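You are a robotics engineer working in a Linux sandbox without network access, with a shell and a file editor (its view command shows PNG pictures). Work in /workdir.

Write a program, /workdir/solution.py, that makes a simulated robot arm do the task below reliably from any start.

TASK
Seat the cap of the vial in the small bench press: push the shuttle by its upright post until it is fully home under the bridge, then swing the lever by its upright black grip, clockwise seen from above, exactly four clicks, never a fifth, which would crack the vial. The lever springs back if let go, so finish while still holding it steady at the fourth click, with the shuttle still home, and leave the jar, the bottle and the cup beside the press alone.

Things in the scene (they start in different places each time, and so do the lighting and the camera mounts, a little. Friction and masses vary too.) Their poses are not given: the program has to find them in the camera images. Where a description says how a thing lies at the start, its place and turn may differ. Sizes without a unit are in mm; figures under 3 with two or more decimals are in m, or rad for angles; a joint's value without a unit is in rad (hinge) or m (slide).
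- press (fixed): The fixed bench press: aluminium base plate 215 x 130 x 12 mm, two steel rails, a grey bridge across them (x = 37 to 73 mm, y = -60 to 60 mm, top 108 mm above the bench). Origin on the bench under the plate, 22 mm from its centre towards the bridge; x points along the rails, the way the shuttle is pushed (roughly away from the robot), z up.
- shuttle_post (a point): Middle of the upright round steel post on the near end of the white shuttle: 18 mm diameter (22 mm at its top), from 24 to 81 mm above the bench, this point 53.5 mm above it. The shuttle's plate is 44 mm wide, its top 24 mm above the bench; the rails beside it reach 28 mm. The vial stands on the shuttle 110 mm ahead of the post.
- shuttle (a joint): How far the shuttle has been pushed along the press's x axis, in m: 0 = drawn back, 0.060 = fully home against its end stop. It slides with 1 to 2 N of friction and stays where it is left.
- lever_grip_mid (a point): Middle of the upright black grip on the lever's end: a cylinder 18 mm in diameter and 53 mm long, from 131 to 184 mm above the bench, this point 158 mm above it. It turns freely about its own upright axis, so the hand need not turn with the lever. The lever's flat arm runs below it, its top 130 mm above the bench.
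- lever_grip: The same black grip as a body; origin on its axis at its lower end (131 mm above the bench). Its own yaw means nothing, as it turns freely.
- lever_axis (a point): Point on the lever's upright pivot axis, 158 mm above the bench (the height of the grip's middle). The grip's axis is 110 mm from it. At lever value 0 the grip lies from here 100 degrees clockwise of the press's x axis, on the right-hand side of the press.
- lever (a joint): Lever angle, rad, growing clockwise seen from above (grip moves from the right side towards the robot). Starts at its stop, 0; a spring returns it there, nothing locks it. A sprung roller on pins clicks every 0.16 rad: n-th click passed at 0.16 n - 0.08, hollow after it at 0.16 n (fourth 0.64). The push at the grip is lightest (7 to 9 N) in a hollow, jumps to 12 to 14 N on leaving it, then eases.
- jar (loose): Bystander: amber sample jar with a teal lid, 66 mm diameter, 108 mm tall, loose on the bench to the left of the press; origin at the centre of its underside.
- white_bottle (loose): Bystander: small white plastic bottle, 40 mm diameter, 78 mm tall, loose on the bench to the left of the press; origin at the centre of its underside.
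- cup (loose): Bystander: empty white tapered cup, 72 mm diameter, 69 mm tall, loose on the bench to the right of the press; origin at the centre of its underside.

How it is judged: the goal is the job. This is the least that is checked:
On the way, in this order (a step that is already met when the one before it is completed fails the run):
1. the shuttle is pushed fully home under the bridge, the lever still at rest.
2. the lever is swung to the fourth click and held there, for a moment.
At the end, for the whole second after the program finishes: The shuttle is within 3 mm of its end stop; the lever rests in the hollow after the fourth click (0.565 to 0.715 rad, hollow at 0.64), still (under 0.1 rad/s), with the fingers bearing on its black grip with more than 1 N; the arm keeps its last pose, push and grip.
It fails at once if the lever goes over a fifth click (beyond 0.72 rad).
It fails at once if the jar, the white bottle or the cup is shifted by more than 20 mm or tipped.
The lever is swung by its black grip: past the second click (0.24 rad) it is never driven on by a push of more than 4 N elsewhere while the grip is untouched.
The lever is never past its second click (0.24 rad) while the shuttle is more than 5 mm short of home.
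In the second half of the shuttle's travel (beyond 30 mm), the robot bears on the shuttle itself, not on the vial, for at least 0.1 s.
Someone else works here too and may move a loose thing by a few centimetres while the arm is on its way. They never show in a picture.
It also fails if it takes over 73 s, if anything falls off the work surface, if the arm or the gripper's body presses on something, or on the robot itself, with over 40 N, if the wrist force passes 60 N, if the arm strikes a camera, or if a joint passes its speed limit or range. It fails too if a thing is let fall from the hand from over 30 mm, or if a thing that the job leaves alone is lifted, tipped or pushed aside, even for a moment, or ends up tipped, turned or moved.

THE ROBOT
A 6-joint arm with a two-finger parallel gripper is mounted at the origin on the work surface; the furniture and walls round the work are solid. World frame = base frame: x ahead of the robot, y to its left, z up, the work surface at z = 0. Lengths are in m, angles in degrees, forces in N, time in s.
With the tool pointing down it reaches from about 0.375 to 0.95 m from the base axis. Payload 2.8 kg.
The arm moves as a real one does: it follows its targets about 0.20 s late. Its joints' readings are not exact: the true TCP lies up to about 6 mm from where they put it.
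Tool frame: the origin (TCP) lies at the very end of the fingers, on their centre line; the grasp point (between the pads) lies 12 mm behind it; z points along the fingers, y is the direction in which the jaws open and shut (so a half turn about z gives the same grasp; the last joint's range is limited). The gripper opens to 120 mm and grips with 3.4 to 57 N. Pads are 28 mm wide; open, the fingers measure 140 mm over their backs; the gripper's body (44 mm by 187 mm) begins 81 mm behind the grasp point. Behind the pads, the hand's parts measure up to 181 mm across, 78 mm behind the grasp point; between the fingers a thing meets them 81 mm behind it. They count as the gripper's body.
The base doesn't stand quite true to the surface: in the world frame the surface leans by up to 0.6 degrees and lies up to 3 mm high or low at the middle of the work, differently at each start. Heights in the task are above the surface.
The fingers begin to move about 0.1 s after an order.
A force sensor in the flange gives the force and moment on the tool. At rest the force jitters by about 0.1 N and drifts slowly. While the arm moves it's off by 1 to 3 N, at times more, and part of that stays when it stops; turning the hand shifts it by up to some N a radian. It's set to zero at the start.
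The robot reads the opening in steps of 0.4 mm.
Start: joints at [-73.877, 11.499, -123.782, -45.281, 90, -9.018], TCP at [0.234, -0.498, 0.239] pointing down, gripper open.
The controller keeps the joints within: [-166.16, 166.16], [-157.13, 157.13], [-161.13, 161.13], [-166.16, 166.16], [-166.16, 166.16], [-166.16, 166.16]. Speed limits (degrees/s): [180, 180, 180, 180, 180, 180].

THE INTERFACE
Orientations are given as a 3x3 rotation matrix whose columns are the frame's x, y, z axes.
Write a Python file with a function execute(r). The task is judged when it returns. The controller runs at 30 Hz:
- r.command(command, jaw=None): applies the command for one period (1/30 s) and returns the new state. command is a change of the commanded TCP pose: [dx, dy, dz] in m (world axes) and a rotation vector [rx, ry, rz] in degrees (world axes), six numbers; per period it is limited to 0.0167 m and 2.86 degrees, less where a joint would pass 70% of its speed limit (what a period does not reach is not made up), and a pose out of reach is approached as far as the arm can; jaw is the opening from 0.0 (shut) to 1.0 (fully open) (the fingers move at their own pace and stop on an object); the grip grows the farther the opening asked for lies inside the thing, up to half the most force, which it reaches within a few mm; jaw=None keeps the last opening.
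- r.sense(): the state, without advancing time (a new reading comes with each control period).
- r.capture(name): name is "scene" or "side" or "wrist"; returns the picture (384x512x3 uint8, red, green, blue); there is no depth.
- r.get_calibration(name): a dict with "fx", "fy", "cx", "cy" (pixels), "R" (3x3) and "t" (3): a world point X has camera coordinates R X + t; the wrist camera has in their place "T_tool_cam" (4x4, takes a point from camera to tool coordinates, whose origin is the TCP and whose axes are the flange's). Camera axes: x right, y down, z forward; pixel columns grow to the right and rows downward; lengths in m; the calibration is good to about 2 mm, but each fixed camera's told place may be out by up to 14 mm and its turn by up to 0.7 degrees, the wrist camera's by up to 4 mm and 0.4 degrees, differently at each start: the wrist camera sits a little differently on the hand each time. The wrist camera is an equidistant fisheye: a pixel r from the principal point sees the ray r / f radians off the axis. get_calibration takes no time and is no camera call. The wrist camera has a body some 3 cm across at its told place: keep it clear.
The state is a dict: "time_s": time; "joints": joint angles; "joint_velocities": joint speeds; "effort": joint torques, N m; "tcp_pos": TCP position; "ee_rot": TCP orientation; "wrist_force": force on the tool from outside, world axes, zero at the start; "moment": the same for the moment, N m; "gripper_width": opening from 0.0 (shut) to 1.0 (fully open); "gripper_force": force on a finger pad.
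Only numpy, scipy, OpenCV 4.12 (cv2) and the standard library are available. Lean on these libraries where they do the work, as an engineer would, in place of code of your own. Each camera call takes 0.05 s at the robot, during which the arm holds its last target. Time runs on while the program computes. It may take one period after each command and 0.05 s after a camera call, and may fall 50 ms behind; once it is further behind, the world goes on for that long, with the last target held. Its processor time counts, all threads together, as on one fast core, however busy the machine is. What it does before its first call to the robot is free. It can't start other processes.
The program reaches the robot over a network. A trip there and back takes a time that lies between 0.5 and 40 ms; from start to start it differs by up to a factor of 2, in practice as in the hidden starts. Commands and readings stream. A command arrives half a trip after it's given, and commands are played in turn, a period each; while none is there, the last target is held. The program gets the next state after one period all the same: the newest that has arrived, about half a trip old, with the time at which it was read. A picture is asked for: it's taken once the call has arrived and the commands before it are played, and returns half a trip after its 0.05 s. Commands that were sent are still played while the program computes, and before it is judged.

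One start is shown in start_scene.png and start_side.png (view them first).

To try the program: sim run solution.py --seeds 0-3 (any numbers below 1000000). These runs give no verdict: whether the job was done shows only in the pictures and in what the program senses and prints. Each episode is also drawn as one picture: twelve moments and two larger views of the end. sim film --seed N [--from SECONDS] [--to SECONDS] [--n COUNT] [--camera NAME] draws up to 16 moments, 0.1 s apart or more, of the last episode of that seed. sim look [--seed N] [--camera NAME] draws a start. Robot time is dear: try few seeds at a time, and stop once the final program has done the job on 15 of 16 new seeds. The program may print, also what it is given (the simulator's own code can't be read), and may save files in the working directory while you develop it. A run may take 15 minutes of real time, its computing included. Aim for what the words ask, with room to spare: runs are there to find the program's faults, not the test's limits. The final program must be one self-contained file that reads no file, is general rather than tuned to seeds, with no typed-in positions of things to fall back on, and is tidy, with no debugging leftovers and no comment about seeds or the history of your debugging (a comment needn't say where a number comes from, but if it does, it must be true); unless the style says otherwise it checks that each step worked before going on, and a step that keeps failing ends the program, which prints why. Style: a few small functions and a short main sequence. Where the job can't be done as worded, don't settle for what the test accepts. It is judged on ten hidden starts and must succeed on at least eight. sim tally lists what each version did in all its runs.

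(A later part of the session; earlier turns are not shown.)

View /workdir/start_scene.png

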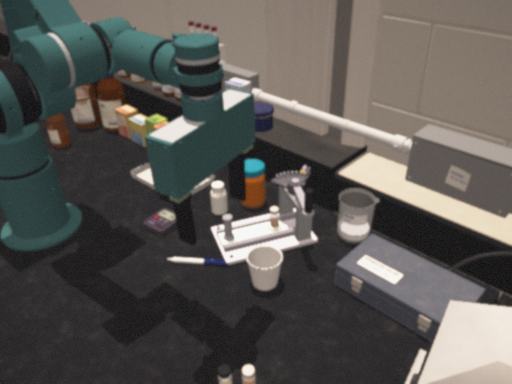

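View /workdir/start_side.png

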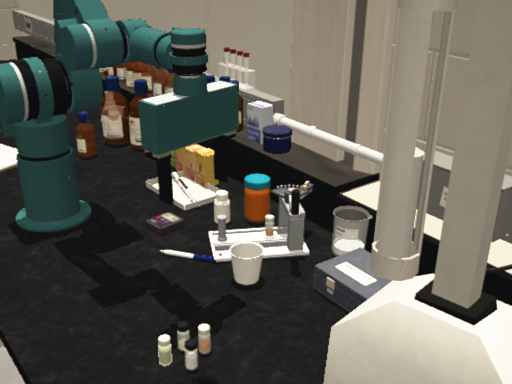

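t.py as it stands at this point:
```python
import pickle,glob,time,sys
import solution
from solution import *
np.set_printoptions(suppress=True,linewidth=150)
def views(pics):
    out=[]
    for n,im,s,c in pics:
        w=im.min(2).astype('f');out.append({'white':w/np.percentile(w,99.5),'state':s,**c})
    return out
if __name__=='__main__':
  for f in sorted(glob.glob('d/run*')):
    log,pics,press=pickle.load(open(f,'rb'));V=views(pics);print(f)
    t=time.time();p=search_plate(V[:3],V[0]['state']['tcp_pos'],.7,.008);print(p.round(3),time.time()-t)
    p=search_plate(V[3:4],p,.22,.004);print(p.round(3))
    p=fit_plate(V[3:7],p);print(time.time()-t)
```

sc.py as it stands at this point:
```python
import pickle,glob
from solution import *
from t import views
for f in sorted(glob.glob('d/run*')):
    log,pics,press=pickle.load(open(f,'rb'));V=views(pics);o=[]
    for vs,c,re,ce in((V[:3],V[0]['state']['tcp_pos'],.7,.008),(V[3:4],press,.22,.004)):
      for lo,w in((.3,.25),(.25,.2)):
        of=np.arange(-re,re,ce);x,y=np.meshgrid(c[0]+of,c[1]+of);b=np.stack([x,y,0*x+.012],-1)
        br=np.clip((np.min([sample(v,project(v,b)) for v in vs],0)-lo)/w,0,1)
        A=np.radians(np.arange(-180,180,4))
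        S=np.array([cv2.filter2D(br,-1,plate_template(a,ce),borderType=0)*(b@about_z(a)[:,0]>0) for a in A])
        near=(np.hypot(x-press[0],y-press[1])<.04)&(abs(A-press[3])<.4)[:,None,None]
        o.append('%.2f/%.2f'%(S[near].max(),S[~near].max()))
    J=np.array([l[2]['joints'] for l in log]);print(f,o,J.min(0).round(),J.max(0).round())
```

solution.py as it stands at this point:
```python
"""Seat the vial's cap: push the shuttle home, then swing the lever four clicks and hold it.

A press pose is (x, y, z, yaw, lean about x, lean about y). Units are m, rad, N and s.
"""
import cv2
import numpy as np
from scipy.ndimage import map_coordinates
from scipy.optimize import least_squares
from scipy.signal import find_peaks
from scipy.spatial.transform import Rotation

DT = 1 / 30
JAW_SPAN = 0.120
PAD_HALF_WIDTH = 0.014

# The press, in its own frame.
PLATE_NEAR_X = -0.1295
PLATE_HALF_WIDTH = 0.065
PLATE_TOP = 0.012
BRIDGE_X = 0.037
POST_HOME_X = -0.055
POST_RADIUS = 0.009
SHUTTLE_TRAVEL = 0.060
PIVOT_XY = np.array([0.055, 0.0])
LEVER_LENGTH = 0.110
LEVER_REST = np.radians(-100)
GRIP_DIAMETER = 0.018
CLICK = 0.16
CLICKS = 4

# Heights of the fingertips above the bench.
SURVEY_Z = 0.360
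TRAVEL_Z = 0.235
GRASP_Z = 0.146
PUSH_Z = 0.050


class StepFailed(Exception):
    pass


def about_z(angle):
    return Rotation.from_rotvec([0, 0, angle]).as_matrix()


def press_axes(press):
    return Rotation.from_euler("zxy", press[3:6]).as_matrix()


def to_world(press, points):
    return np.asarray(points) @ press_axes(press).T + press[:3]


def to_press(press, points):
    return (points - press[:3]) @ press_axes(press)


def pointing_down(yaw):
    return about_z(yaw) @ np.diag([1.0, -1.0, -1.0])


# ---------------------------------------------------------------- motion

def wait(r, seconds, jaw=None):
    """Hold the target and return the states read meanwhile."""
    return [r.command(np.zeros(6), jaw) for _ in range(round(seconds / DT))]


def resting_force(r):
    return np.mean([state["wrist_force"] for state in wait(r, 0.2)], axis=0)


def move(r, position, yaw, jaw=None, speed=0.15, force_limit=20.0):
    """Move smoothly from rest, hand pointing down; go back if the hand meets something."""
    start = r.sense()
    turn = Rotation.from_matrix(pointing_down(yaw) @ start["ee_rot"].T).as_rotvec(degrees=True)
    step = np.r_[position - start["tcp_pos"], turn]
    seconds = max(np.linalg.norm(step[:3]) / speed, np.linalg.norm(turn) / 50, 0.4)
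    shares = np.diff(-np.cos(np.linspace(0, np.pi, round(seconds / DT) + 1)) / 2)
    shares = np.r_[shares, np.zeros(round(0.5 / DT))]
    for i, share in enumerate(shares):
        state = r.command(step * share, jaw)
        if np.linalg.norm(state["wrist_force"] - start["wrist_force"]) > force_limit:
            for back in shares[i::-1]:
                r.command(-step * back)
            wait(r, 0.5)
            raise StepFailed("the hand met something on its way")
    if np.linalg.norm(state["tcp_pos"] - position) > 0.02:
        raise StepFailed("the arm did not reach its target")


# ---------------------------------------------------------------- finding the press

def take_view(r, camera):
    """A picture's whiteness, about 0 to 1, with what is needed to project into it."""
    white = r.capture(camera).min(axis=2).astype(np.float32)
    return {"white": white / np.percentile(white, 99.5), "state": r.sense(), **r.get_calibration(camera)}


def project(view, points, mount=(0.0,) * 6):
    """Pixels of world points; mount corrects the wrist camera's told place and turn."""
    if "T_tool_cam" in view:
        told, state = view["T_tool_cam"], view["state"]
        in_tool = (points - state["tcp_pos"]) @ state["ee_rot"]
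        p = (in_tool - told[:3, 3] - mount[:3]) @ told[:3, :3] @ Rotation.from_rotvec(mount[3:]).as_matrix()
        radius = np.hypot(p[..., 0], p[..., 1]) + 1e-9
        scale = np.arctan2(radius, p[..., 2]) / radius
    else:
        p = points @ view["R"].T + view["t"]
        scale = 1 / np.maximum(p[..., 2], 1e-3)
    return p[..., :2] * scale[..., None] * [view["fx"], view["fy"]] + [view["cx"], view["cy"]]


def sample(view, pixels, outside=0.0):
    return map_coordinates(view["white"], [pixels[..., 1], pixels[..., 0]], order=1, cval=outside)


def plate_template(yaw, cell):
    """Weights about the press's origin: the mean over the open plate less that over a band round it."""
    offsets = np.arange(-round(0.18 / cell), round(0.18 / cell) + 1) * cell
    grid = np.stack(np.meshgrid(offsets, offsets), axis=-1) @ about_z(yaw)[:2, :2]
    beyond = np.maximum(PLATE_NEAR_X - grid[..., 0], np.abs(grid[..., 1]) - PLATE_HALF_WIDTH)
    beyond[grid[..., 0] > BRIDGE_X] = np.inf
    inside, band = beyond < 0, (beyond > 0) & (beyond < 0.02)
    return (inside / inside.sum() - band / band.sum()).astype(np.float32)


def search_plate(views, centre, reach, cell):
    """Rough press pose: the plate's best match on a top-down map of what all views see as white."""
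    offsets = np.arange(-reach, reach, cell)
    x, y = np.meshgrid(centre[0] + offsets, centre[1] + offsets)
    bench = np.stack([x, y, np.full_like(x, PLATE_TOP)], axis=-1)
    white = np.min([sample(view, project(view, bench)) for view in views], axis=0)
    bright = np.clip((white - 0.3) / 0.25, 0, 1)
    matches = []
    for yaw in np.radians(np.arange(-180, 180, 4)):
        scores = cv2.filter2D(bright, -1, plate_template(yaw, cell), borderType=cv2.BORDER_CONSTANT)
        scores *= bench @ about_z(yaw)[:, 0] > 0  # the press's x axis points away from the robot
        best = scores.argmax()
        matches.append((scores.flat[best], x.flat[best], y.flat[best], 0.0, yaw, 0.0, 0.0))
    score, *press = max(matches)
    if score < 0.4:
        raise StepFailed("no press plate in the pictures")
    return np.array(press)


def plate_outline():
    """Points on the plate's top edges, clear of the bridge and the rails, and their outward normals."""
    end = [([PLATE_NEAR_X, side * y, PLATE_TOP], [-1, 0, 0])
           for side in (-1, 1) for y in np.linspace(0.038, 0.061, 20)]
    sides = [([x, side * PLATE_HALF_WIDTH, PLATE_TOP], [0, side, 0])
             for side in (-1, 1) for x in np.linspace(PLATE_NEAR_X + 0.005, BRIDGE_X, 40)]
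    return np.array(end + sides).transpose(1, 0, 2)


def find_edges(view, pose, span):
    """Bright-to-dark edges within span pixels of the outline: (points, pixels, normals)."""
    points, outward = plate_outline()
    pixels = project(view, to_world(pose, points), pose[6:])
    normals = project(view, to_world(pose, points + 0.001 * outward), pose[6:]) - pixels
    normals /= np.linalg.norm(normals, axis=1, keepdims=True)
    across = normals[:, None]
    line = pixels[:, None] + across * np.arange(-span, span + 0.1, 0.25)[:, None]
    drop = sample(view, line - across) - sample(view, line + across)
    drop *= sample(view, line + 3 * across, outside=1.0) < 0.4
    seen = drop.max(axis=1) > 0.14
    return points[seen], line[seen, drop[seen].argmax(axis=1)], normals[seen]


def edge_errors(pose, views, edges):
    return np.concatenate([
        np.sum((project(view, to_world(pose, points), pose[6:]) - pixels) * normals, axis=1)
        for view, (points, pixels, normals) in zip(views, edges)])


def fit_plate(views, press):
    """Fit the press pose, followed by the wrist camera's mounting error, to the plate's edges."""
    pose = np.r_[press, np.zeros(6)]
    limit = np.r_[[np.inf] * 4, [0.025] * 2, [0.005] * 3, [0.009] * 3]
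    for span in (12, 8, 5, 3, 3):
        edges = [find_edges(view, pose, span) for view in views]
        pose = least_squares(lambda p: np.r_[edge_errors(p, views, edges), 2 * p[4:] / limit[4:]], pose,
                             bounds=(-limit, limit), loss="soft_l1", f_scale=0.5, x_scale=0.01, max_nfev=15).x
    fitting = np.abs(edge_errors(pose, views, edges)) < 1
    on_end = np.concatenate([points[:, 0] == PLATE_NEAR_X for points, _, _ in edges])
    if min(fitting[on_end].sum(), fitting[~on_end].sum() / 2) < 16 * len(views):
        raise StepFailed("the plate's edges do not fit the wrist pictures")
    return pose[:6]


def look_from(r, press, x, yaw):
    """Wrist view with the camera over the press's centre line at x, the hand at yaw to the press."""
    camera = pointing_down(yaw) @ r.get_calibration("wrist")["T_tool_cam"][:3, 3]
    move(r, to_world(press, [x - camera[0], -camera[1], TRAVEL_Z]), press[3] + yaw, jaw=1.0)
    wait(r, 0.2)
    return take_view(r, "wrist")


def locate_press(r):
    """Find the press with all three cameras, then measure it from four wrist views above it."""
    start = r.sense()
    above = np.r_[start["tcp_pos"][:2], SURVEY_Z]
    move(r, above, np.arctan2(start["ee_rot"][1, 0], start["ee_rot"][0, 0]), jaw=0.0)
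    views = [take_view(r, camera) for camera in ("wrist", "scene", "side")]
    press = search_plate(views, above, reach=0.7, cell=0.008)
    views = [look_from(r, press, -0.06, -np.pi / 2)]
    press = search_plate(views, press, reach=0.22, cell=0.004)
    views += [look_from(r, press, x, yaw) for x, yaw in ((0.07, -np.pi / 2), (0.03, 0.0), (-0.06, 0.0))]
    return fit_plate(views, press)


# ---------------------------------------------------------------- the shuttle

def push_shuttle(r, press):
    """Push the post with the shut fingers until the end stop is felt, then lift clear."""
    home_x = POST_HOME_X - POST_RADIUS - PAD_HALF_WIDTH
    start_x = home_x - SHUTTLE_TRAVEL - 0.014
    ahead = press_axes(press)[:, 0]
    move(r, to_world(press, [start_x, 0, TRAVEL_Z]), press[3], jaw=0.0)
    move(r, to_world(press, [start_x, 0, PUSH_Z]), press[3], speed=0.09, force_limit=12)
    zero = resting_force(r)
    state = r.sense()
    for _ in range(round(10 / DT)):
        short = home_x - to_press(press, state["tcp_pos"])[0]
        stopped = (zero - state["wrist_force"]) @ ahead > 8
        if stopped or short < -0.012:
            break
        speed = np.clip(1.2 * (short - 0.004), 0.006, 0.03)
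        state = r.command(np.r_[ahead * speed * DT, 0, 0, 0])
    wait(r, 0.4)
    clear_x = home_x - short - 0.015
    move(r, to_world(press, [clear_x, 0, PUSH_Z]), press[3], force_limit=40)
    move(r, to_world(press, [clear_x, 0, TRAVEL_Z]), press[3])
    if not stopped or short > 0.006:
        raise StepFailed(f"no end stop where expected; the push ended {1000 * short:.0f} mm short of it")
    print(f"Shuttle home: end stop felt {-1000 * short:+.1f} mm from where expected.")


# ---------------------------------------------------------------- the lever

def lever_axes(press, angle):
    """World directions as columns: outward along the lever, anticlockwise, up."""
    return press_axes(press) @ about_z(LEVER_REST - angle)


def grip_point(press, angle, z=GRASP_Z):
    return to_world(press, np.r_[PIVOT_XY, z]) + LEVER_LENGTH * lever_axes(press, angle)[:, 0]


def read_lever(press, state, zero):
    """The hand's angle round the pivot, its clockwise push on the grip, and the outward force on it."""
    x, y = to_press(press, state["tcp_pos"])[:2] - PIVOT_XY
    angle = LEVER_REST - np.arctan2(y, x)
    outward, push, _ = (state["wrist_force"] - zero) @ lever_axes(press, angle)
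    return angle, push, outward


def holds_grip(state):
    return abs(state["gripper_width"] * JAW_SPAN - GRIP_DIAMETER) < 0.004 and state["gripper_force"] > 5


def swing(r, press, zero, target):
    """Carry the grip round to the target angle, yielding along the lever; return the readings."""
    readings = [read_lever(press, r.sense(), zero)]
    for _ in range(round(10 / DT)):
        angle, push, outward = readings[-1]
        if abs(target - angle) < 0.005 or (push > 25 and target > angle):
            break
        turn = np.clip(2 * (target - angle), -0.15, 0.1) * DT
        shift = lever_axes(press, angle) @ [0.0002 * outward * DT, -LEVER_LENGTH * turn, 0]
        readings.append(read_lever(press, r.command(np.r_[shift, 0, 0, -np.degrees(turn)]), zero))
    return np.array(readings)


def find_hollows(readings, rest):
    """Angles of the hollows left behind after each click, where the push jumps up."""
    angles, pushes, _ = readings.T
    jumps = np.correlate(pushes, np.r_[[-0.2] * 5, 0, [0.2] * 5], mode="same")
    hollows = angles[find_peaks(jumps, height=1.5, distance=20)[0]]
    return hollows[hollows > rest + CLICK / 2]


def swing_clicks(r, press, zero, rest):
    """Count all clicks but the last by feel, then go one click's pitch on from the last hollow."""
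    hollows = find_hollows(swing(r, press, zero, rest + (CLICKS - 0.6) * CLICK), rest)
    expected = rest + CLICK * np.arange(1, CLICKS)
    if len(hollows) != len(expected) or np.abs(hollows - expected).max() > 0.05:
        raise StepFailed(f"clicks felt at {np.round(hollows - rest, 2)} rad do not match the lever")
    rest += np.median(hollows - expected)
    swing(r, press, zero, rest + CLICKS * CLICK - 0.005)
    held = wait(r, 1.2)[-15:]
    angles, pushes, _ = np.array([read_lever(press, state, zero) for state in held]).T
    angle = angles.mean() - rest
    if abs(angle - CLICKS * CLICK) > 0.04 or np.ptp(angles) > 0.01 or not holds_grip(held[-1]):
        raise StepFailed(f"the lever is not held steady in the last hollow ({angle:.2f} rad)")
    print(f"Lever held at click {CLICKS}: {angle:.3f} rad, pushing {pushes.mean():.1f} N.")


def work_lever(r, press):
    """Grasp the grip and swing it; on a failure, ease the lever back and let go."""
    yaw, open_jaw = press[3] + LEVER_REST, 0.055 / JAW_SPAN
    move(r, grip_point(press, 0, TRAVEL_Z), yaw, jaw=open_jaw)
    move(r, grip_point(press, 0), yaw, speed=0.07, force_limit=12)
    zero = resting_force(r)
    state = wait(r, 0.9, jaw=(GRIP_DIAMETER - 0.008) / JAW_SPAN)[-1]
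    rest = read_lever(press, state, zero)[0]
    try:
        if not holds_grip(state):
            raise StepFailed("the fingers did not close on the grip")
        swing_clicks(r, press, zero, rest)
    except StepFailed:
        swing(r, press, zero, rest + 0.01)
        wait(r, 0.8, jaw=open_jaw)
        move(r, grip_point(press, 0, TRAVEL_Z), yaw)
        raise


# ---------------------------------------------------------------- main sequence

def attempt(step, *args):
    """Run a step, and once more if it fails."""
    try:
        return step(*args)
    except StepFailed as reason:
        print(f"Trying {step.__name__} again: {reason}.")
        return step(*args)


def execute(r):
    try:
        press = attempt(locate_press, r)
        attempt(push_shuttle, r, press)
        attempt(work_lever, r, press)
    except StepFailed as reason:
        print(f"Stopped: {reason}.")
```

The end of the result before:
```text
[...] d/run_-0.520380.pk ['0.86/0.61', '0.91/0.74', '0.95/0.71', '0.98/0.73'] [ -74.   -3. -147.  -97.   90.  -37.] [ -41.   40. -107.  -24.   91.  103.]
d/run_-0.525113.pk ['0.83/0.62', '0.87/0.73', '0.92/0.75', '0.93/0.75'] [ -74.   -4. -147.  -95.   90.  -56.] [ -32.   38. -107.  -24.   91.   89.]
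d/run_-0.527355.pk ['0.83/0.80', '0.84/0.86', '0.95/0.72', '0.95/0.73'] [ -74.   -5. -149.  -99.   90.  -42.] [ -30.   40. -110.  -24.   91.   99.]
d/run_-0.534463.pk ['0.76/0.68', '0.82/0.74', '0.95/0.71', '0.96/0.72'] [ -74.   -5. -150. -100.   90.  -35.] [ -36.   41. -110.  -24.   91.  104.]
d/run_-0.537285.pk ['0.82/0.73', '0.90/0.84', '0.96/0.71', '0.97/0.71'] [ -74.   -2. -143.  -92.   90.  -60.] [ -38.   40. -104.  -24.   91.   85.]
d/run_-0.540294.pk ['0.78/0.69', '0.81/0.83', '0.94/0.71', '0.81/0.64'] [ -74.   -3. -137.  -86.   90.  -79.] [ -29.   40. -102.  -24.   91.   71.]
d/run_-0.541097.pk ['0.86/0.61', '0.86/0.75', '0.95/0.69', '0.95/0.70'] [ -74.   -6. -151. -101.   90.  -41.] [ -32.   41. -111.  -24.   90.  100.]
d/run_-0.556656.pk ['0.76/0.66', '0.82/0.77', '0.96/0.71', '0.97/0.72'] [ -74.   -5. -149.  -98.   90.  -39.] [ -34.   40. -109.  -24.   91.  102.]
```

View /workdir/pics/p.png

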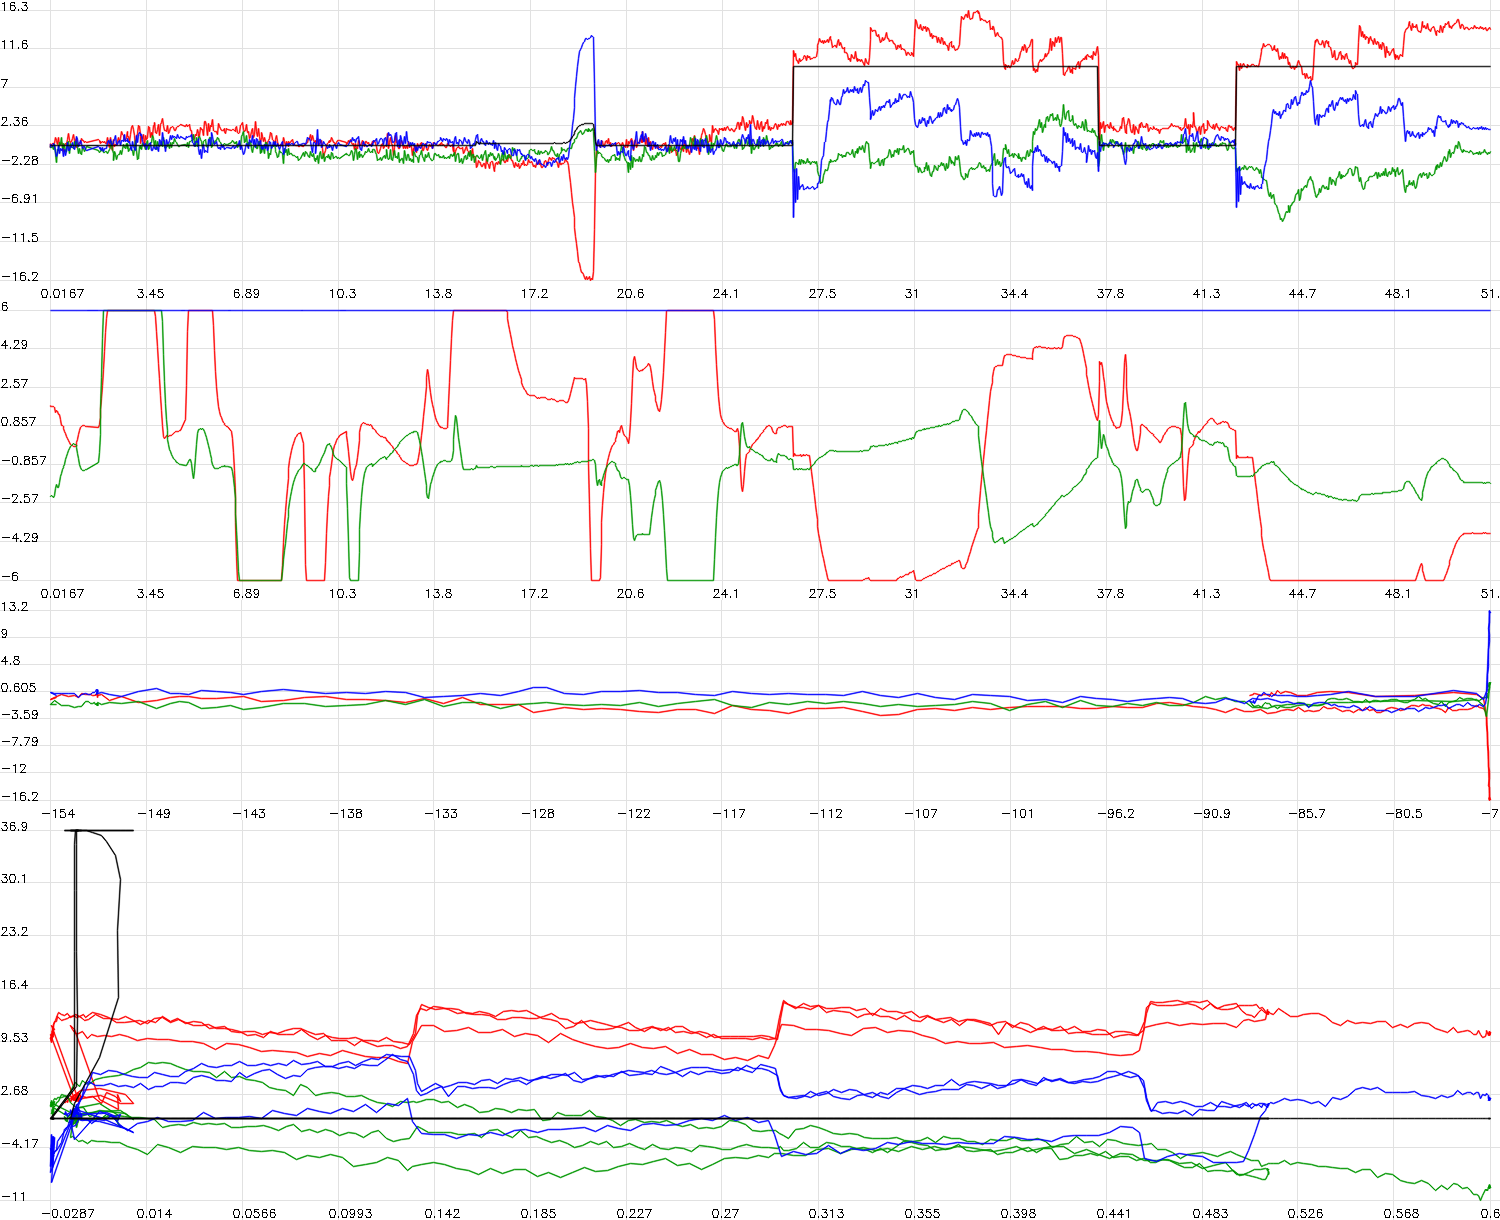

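```bash
cd /workdir; cat > sc.py <<'E'
import pickle,glob
from solution import *
from t import views
ims=[]
for f in sorted(glob.glob('d/run*')):
    log,pics,press=pickle.load(open(f,'rb'));V=views(pics);o=[]
    vs,c,re,ce=V[:3],V[0]['state']['tcp_pos'],.7,.008
    of=np.arange(-re,re,ce);x,y=np.meshgrid(c[0]+of,c[1]+of);b=np.stack([x,y,0*x+.012],-1)
    br=np.clip((np.min([sample(v,project(v,b)) for v in vs],0)-.3)/.25,0,1)
    A=np.radians(np.arange(-180,180,4))
    S=np.array([cv2.filter2D(br,-1,plate_template(a,ce),borderType=0)*(b@about_z(a)[:,0]>0) for a in A])
    near=(np.hypot(x-press[0],y-press[1])<.04)&(abs(A-press[3])<.4)[:,None,None]
    far=(np.hypot(x-press[0],y-press[1])>.1)&(abs(A)<9)[:,None,None]
    for m in(near,~near,far):
        k,i,j=np.unravel_index((S*m).argmax(),S.shape);print('%.2f (%.2f %.2f %.2f) | '%(S[k,i,j],x[i,j],y[i,j],A[k]),end='')
    print();ims.append(cv2.resize((br[::-1]*255).astype('u1'),None,fx=2,fy=2))
cv2.imwrite('pics/a.png',np.vstack([np.hstack(ims[i:i+5]) for i in(0,5)]))
E
python3 sc.py
```

View /workdir/pics/a.png

```text
0.75 (0.47 -0.29 0.49) | 0.66 (0.59 -0.64 -1.26) | 0.66 (0.59 -0.64 -1.26) | 
0.79 (0.47 -0.32 0.35) | 0.72 (0.59 -0.64 -1.26) | 0.72 (0.59 -0.64 -1.26) | 
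0.86 (0.42 -0.40 -0.42) | 0.61 (0.37 -0.38 -0.49) | 0.53 (0.58 -0.64 -1.26) | 
0.83 (0.47 -0.32 0.00) | 0.62 (0.59 -0.64 -1.33) | 0.62 (0.59 -0.64 -1.33) | 
0.83 (0.46 -0.30 -0.21) | 0.80 (0.59 -0.64 -1.26) | 0.80 (0.59 -0.64 -1.26) | 
0.76 (0.45 -0.34 -0.35) | 0.68 (0.59 -0.64 -1.26) | 0.68 (0.59 -0.64 -1.26) | 
0.82 (0.43 -0.37 0.00) | 0.73 (0.59 -0.64 -1.33) | 0.73 (0.59 -0.64 -1.33) | 
0.78 (0.48 -0.31 0.35) | 0.69 (0.59 -0.64 -1.26) | 0.69 (0.59 -0.64 -1.26) | 
0.86 (0.46 -0.31 -0.28) | 0.61 (0.41 -0.29 -0.21) | 0.57 (0.58 -0.64 -1.40) | 
0.76 (0.46 -0.33 -0.28) | 0.66 (0.58 -0.64 -1.33) | 0.66 (0.58 -0.64 -1.33) |
```

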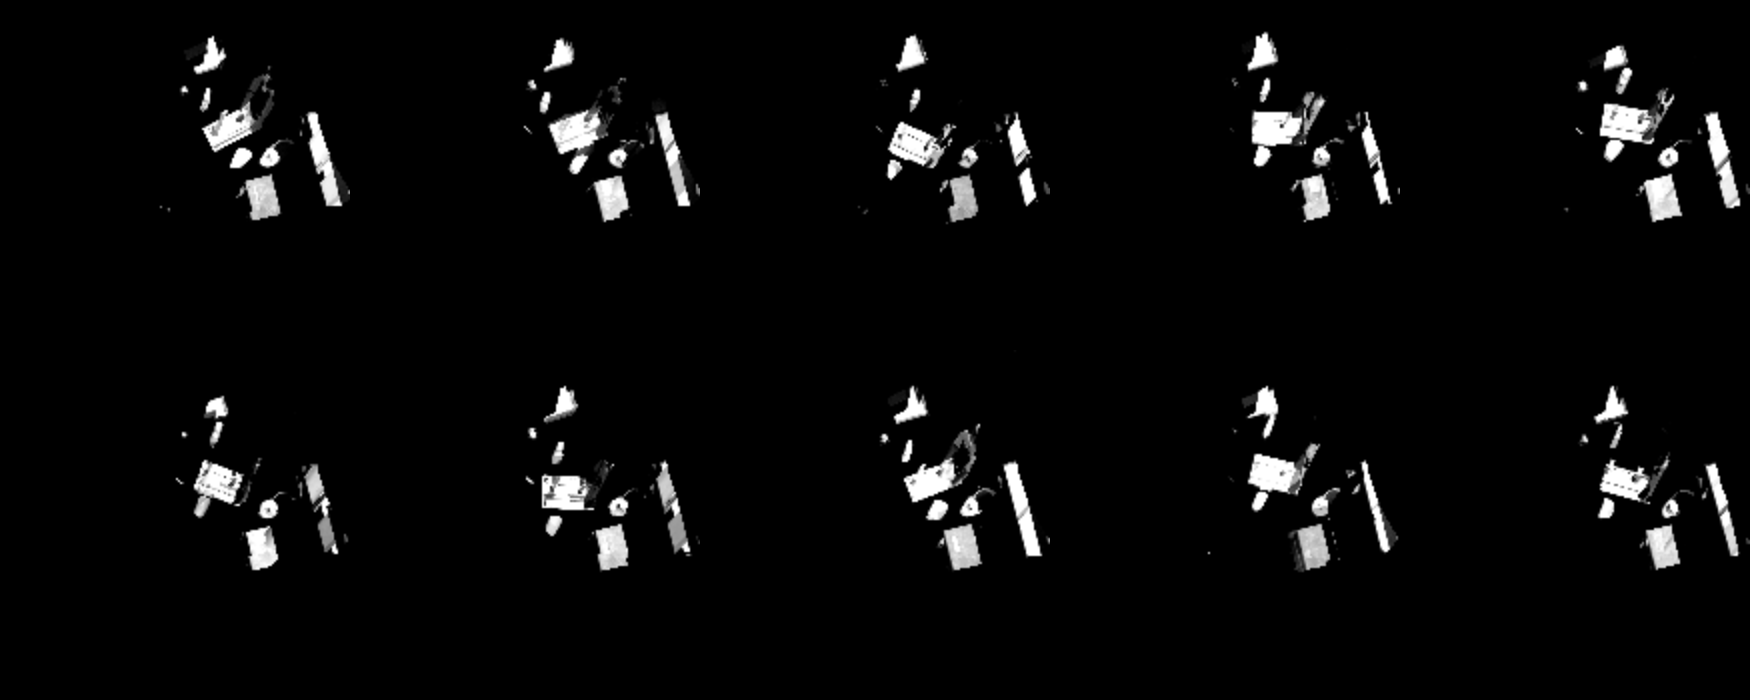

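```bash
cd /workdir; cat > sc.py <<'E'
import pickle,glob
from solution import *
from t import views
D=[pickle.load(open(f,'rb')) for f in sorted(glob.glob('d/run*'))]
A=np.radians(np.arange(-180,180,4))
for st,(re,ce) in enumerate(((.7,.008),(.22,.004))):
  T=[plate_template(a,ce) for a in A]
  for lo,w in((.3,.25),(.3,.45),(.35,.35),(.4,.3),(.4,.4),(.5,.2)):
    o=[]
    for log,pics,press in D:
        V=views(pics);vs,c=(V[:3],V[0]['state']['tcp_pos']) if st==0 else (V[3:4],press)
        of=np.arange(-re,re,ce);x,y=np.meshgrid(c[0]+of,c[1]+of);b=np.stack([x,y,0*x+.012],-1)
        br=np.clip((np.min([sample(v,project(v,b)) for v in vs],0)-lo)/w,0,1)
        S=np.array([cv2.filter2D(br,-1,t,borderType=0)*(b@about_z(a)[:,0]>0) for a,t in zip(A,T)])
        d=np.hypot(x-press[0],y-press[1]);near=(d<.04)&(abs(A-press[3])<.4)[:,None,None]
        k,i,j=np.unravel_index(S.argmax(),S.shape)
        o.append((S[near].max(),S[~near].max(),S[:,d>.1].max(),d[i,j],abs(A[k]-press[3])))
    o=np.array(o);print(st,lo,w,'min true %.2f max other %.2f max far %.2f minmargin %.2f err %.3f %.2f'%(o[:,0].min(),o[:,1].max(),o[:,2].max(),(o[:,0]-o[:,1]).min(),o[:,3].max(),o[:,4].max()))
E
python3 sc.py
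```

```text
0 0.3 0.25 min true 0.75 max other 0.80 max far 0.80 minmargin 0.03 err 0.016 0.07
0 0.3 0.45 min true 0.63 max other 0.56 max far 0.47 minmargin 0.14 err 0.016 0.07
0 0.35 0.35 min true 0.63 max other 0.58 max far 0.47 minmargin 0.14 err 0.016 0.07
0 0.4 0.3 min true 0.61 max other 0.57 max far 0.45 minmargin 0.13 err 0.016 0.07
0 0.4 0.4 min true 0.54 max other 0.53 max far 0.41 minmargin 0.11 err 0.016 0.07
0 0.5 0.2 min true 0.53 max other 0.55 max far 0.45 minmargin 0.10 err 0.016 0.04
1 0.3 0.25 min true 0.90 max other 0.75 max far 0.48 minmargin 0.18 err 0.008 0.04
1 0.3 0.45 min true 0.84 max other 0.74 max far 0.51 minmargin 0.17 err 0.008 0.04
1 0.35 0.35 min true 0.83 max other 0.74 max far 0.52 minmargin 0.18 err 0.008 0.04
1 0.4 0.3 min true 0.81 max other 0.74 max far 0.53 minmargin 0.17 err 0.008 0.04
1 0.4 0.4 min true 0.79 max other 0.73 max far 0.53 minmargin 0.16 err 0.008 0.04
1 0.5 0.2 min true 0.76 max other 0.73 max far 0.56 minmargin 0.13 err 0.008 0.04
```

```bash
cd /workdir; sed -i 's|(white - 0.3) / 0.25|(white - 0.3) / 0.45|; s|if score < 0.4:|if score < 0.35:|; s|0.0002 \* outward|0.0004 * outward|' solution.py; sim run solution.py --seeds 100-107 | grep -v -e printed -e drawn
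```

```text
seed 100: ran (36.67 s, 0.38 s of it while the program computed)
  peaks (forces smoothed over 0.04 s; joint_speed as a share of its limit): {'wrist_N': 15.08, 'joint_speed': 0.5}
    Shuttle home: end stop felt +1.6 mm from where expected.
    Lever held at click 4: 0.638 rad, pushing 6.5 N.
seed 101: ran (37.13 s, 0.31 s of it while the program computed)
  peaks (forces smoothed over 0.04 s; joint_speed as a share of its limit): {'wrist_N': 21.32, 'joint_speed': 0.48}
    Shuttle home: end stop felt +1.2 mm from where expected.
    Lever held at click 4: 0.636 rad, pushing 9.2 N.
seed 102: ran (37.03 s, 0.38 s of it while the program computed)
  peaks (forces smoothed over 0.04 s; joint_speed as a share of its limit): {'wrist_N': 19.73, 'joint_speed': 0.5}
    Shuttle home: end stop felt +1.5 mm from where expected.
    Lever held at click 4: 0.638 rad, pushing 7.5 N.
seed 103: ran (37.04 s, 0.36 s of it while the program computed)
  peaks (forces smoothed over 0.04 s; joint_speed as a share of its limit): {'wrist_N': 18.74, 'joint_speed': 0.5}
    Shuttle home: end stop felt +0.9 mm from where expected.
    Lever held at click 4: 0.637 rad, pushing 8.1 N.
seed 104: ran (36.85 s, 0.33 s of it while the program computed)
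  peaks (forces smoothed over 0.04 s; joint_speed as a share of its limit): {'wrist_N': 20.38, 'joint_speed': 0.49}
    Shuttle home: end stop felt +1.2 mm from where expected.
    Lever held at click 4: 0.635 rad, pushing 6.5 N.
seed 105: ran (37.14 s, 0.36 s of it while the program computed)
  peaks (forces smoothed over 0.04 s; joint_speed as a share of its limit): {'wrist_N': 18.41, 'joint_speed': 0.51}
    Shuttle home: end stop felt +1.8 mm from where expected.
    Lever held at click 4: 0.638 rad, pushing 9.5 N.
seed 106: ran (37.07 s, 0.41 s of it while the program computed)
  peaks (forces smoothed over 0.04 s; joint_speed as a share of its limit): {'wrist_N': 19.96, 'joint_speed': 0.5}
    Shuttle home: end stop felt +2.1 mm from where expected.
    Lever held at click 4: 0.637 rad, pushing 9.4 N.
seed 107: ran (36.82 s, 0.46 s of it while the program computed)
  peaks (forces smoothed over 0.04 s; joint_speed as a share of its limit): {'wrist_N': 19.44, 'joint_speed': 0.49}
    Shuttle home: end stop felt +1.8 mm from where expected.
    Lever held at click 4: 0.636 rad, pushing 6.0 N.
8 run
```

```bash
cd /workdir; sim run solution.py --seeds 108-115 | grep -v -e printed -e drawn; python3 - <<'E'
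import cv2,glob,numpy as np
W=[];S=[]
for s in range(100,116):
    im=cv2.imread(glob.glob(f'pics/film_*_{s}.png')[0])
    W.append(cv2.resize(im[790:1010,200:480],None,fx=1.4,fy=1.4))
    S.append(cv2.resize(np.hstack([im[85:190,110:215],im[535:640,1010:1115]]),None,fx=1.9,fy=1.9))
for n,I in(('a',W),('b',S)):cv2.imwrite(f'pics/{n}.png',(np.vstack([np.hstack(I[i:i+4]) for i in range(0,16,4)])*1.4).clip(0,255).astype('u1'))
E
sim tally
```

View /workdir/pics/a.png

View /workdir/pics/b.png

```text
seed 108: ran (36.68 s, 0.36 s of it while the program computed)
  peaks (forces smoothed over 0.04 s; joint_speed as a share of its limit): {'wrist_N': 15.76, 'joint_speed': 0.5}
    Shuttle home: end stop felt +1.1 mm from where expected.
    Lever held at click 4: 0.636 rad, pushing 10.7 N.
seed 109: ran (37.07 s, 0.42 s of it while the program computed)
  peaks (forces smoothed over 0.04 s; joint_speed as a share of its limit): {'wrist_N': 15.07, 'joint_speed': 0.49}
    Shuttle home: end stop felt +1.9 mm from where expected.
    Lever held at click 4: 0.637 rad, pushing 8.4 N.
seed 110: ran (36.56 s, 0.34 s of it while the program computed)
  peaks (forces smoothed over 0.04 s; joint_speed as a share of its limit): {'wrist_N': 14.37, 'joint_speed': 0.5}
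    Shuttle home: end stop felt +1.0 mm from where expected.
    Lever held at click 4: 0.636 rad, pushing 8.6 N.
seed 111: ran (37.24 s, 0.33 s of it while the program computed)
  peaks (forces smoothed over 0.04 s; joint_speed as a share of its limit): {'wrist_N': 18.27, 'joint_speed': 0.49}
    Shuttle home: end stop felt +2.4 mm from where expected.
    Lever held at click 4: 0.637 rad, pushing 8.4 N.
seed 112: ran (37.36 s, 0.38 s of it while the program computed)
  peaks (forces smoothed over 0.04 s; joint_speed as a share of its limit): {'wrist_N': 16.78, 'joint_speed': 0.48}
    Shuttle home: end stop felt +1.6 mm from where expected.
    Lever held at click 4: 0.637 rad, pushing 7.6 N.
seed 113: ran (36.91 s, 0.4 s of it while the program computed)
  peaks (forces smoothed over 0.04 s; joint_speed as a share of its limit): {'wrist_N': 20.62, 'joint_speed': 0.49}
    Shuttle home: end stop felt +1.7 mm from where expected.
    Lever held at click 4: 0.636 rad, pushing 8.9 N.
seed 114: ran (37.11 s, 0.33 s of it while the program computed)
  peaks (forces smoothed over 0.04 s; joint_speed as a share of its limit): {'wrist_N': 18.08, 'joint_speed': 0.51}
    Shuttle home: end stop felt +1.4 mm from where expected.
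    Lever held at click 4: 0.638 rad, pushing 7.2 N.
seed 115: ran (36.77 s, 0.35 s of it while the program computed)
  peaks (forces smoothed over 0.04 s; joint_speed as a share of its limit): {'wrist_N': 20.31, 'joint_speed': 0.51}
    Shuttle home: end stop felt +1.4 mm from where expected.
    Lever held at click 4: 0.638 rad, pushing 6.9 N.
8 run
version 1, p0.py: 1 runs, on seeds 0; peak wrist force 0 N, highest fall 0 mm, largest shift of a thing to be left alone 0 mm
version 2, p0.py: 12 runs, on seeds 0-11; peak wrist force 1 N, highest fall 0 mm, largest shift of a thing to be left alone 0 mm
version 3, p1.py: 2 runs, on seeds 1-2; peak wrist force 1 N, highest fall 0 mm, largest shift of a thing to be left alone 0 mm
version 4, dev.py: 2 runs, on seeds 1; peak wrist force 25 N, highest fall 0 mm, largest shift of a thing to be left alone 0 mm
version 5, dev.py: 9 runs, on seeds 1-4,6-10; peak wrist force 20 N, highest fall 0 mm, largest shift of a thing to be left alone 0 mm
version 6, fault.py: 1 runs, on seeds 5; peak wrist force 20 N, highest fall 0 mm, largest shift of a thing to be left alone 0 mm
version 7, solution.py as it stands: 16 runs, on seeds 100-115; peak wrist force 21 N, highest fall 0 mm, largest shift of a thing to be left alone 0 mm
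```

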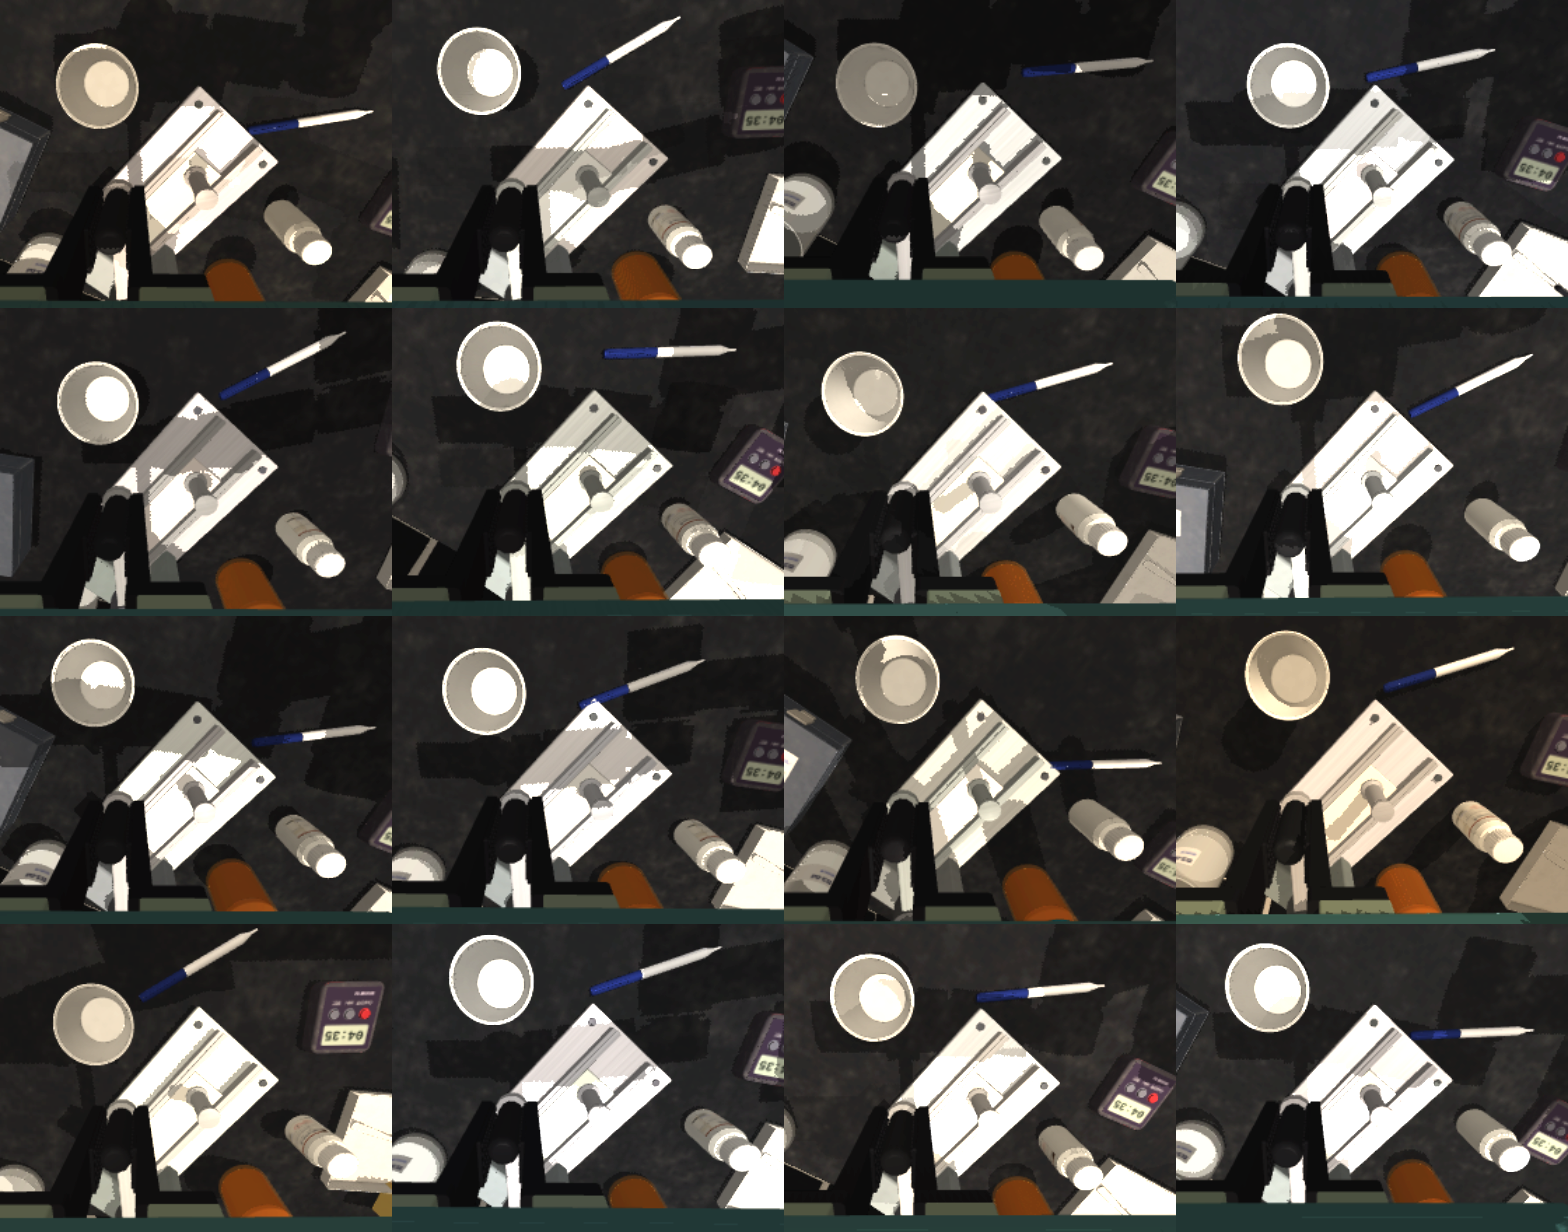

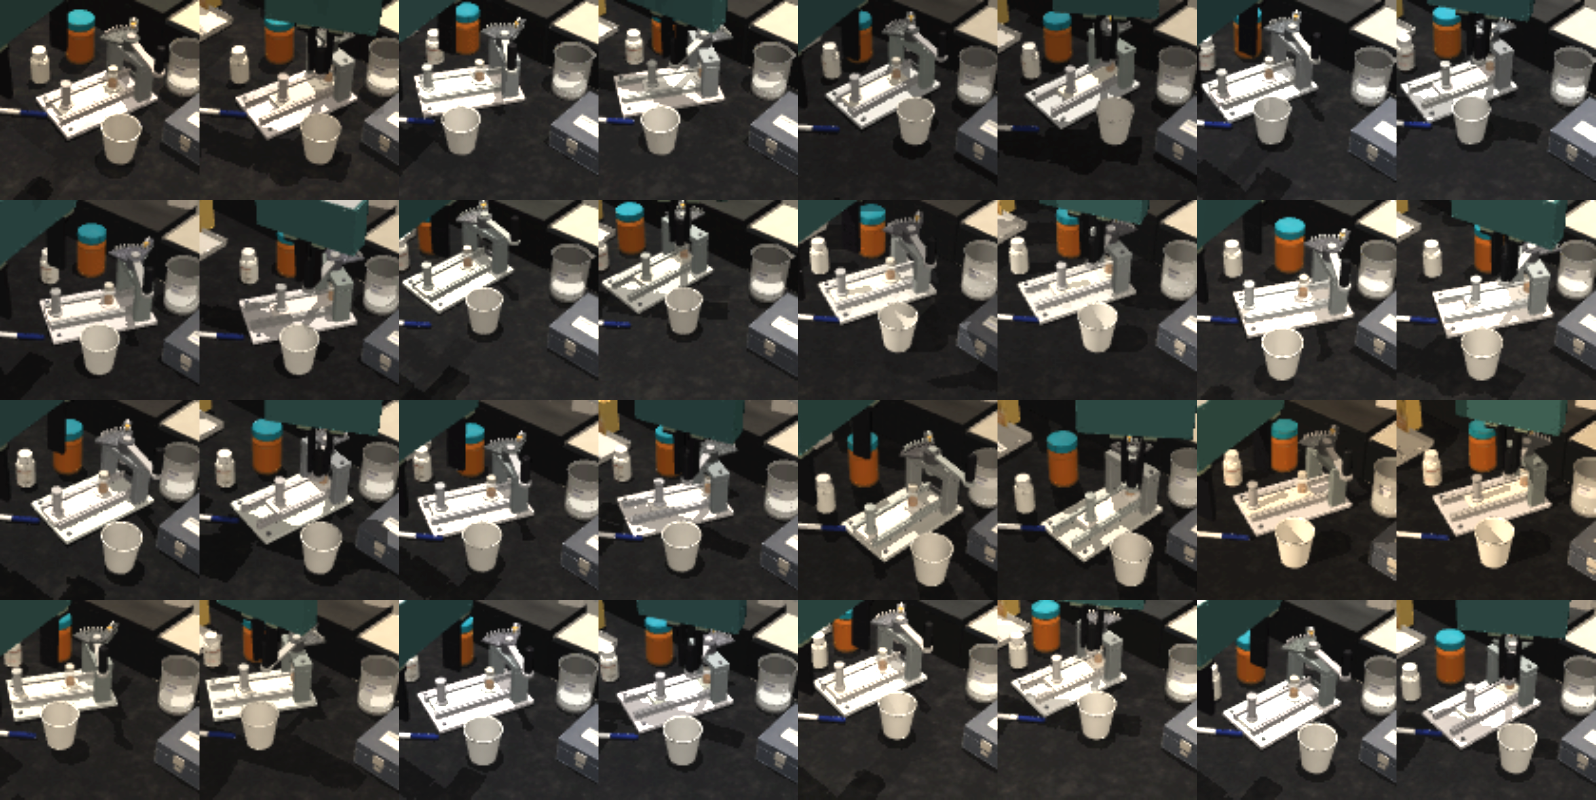

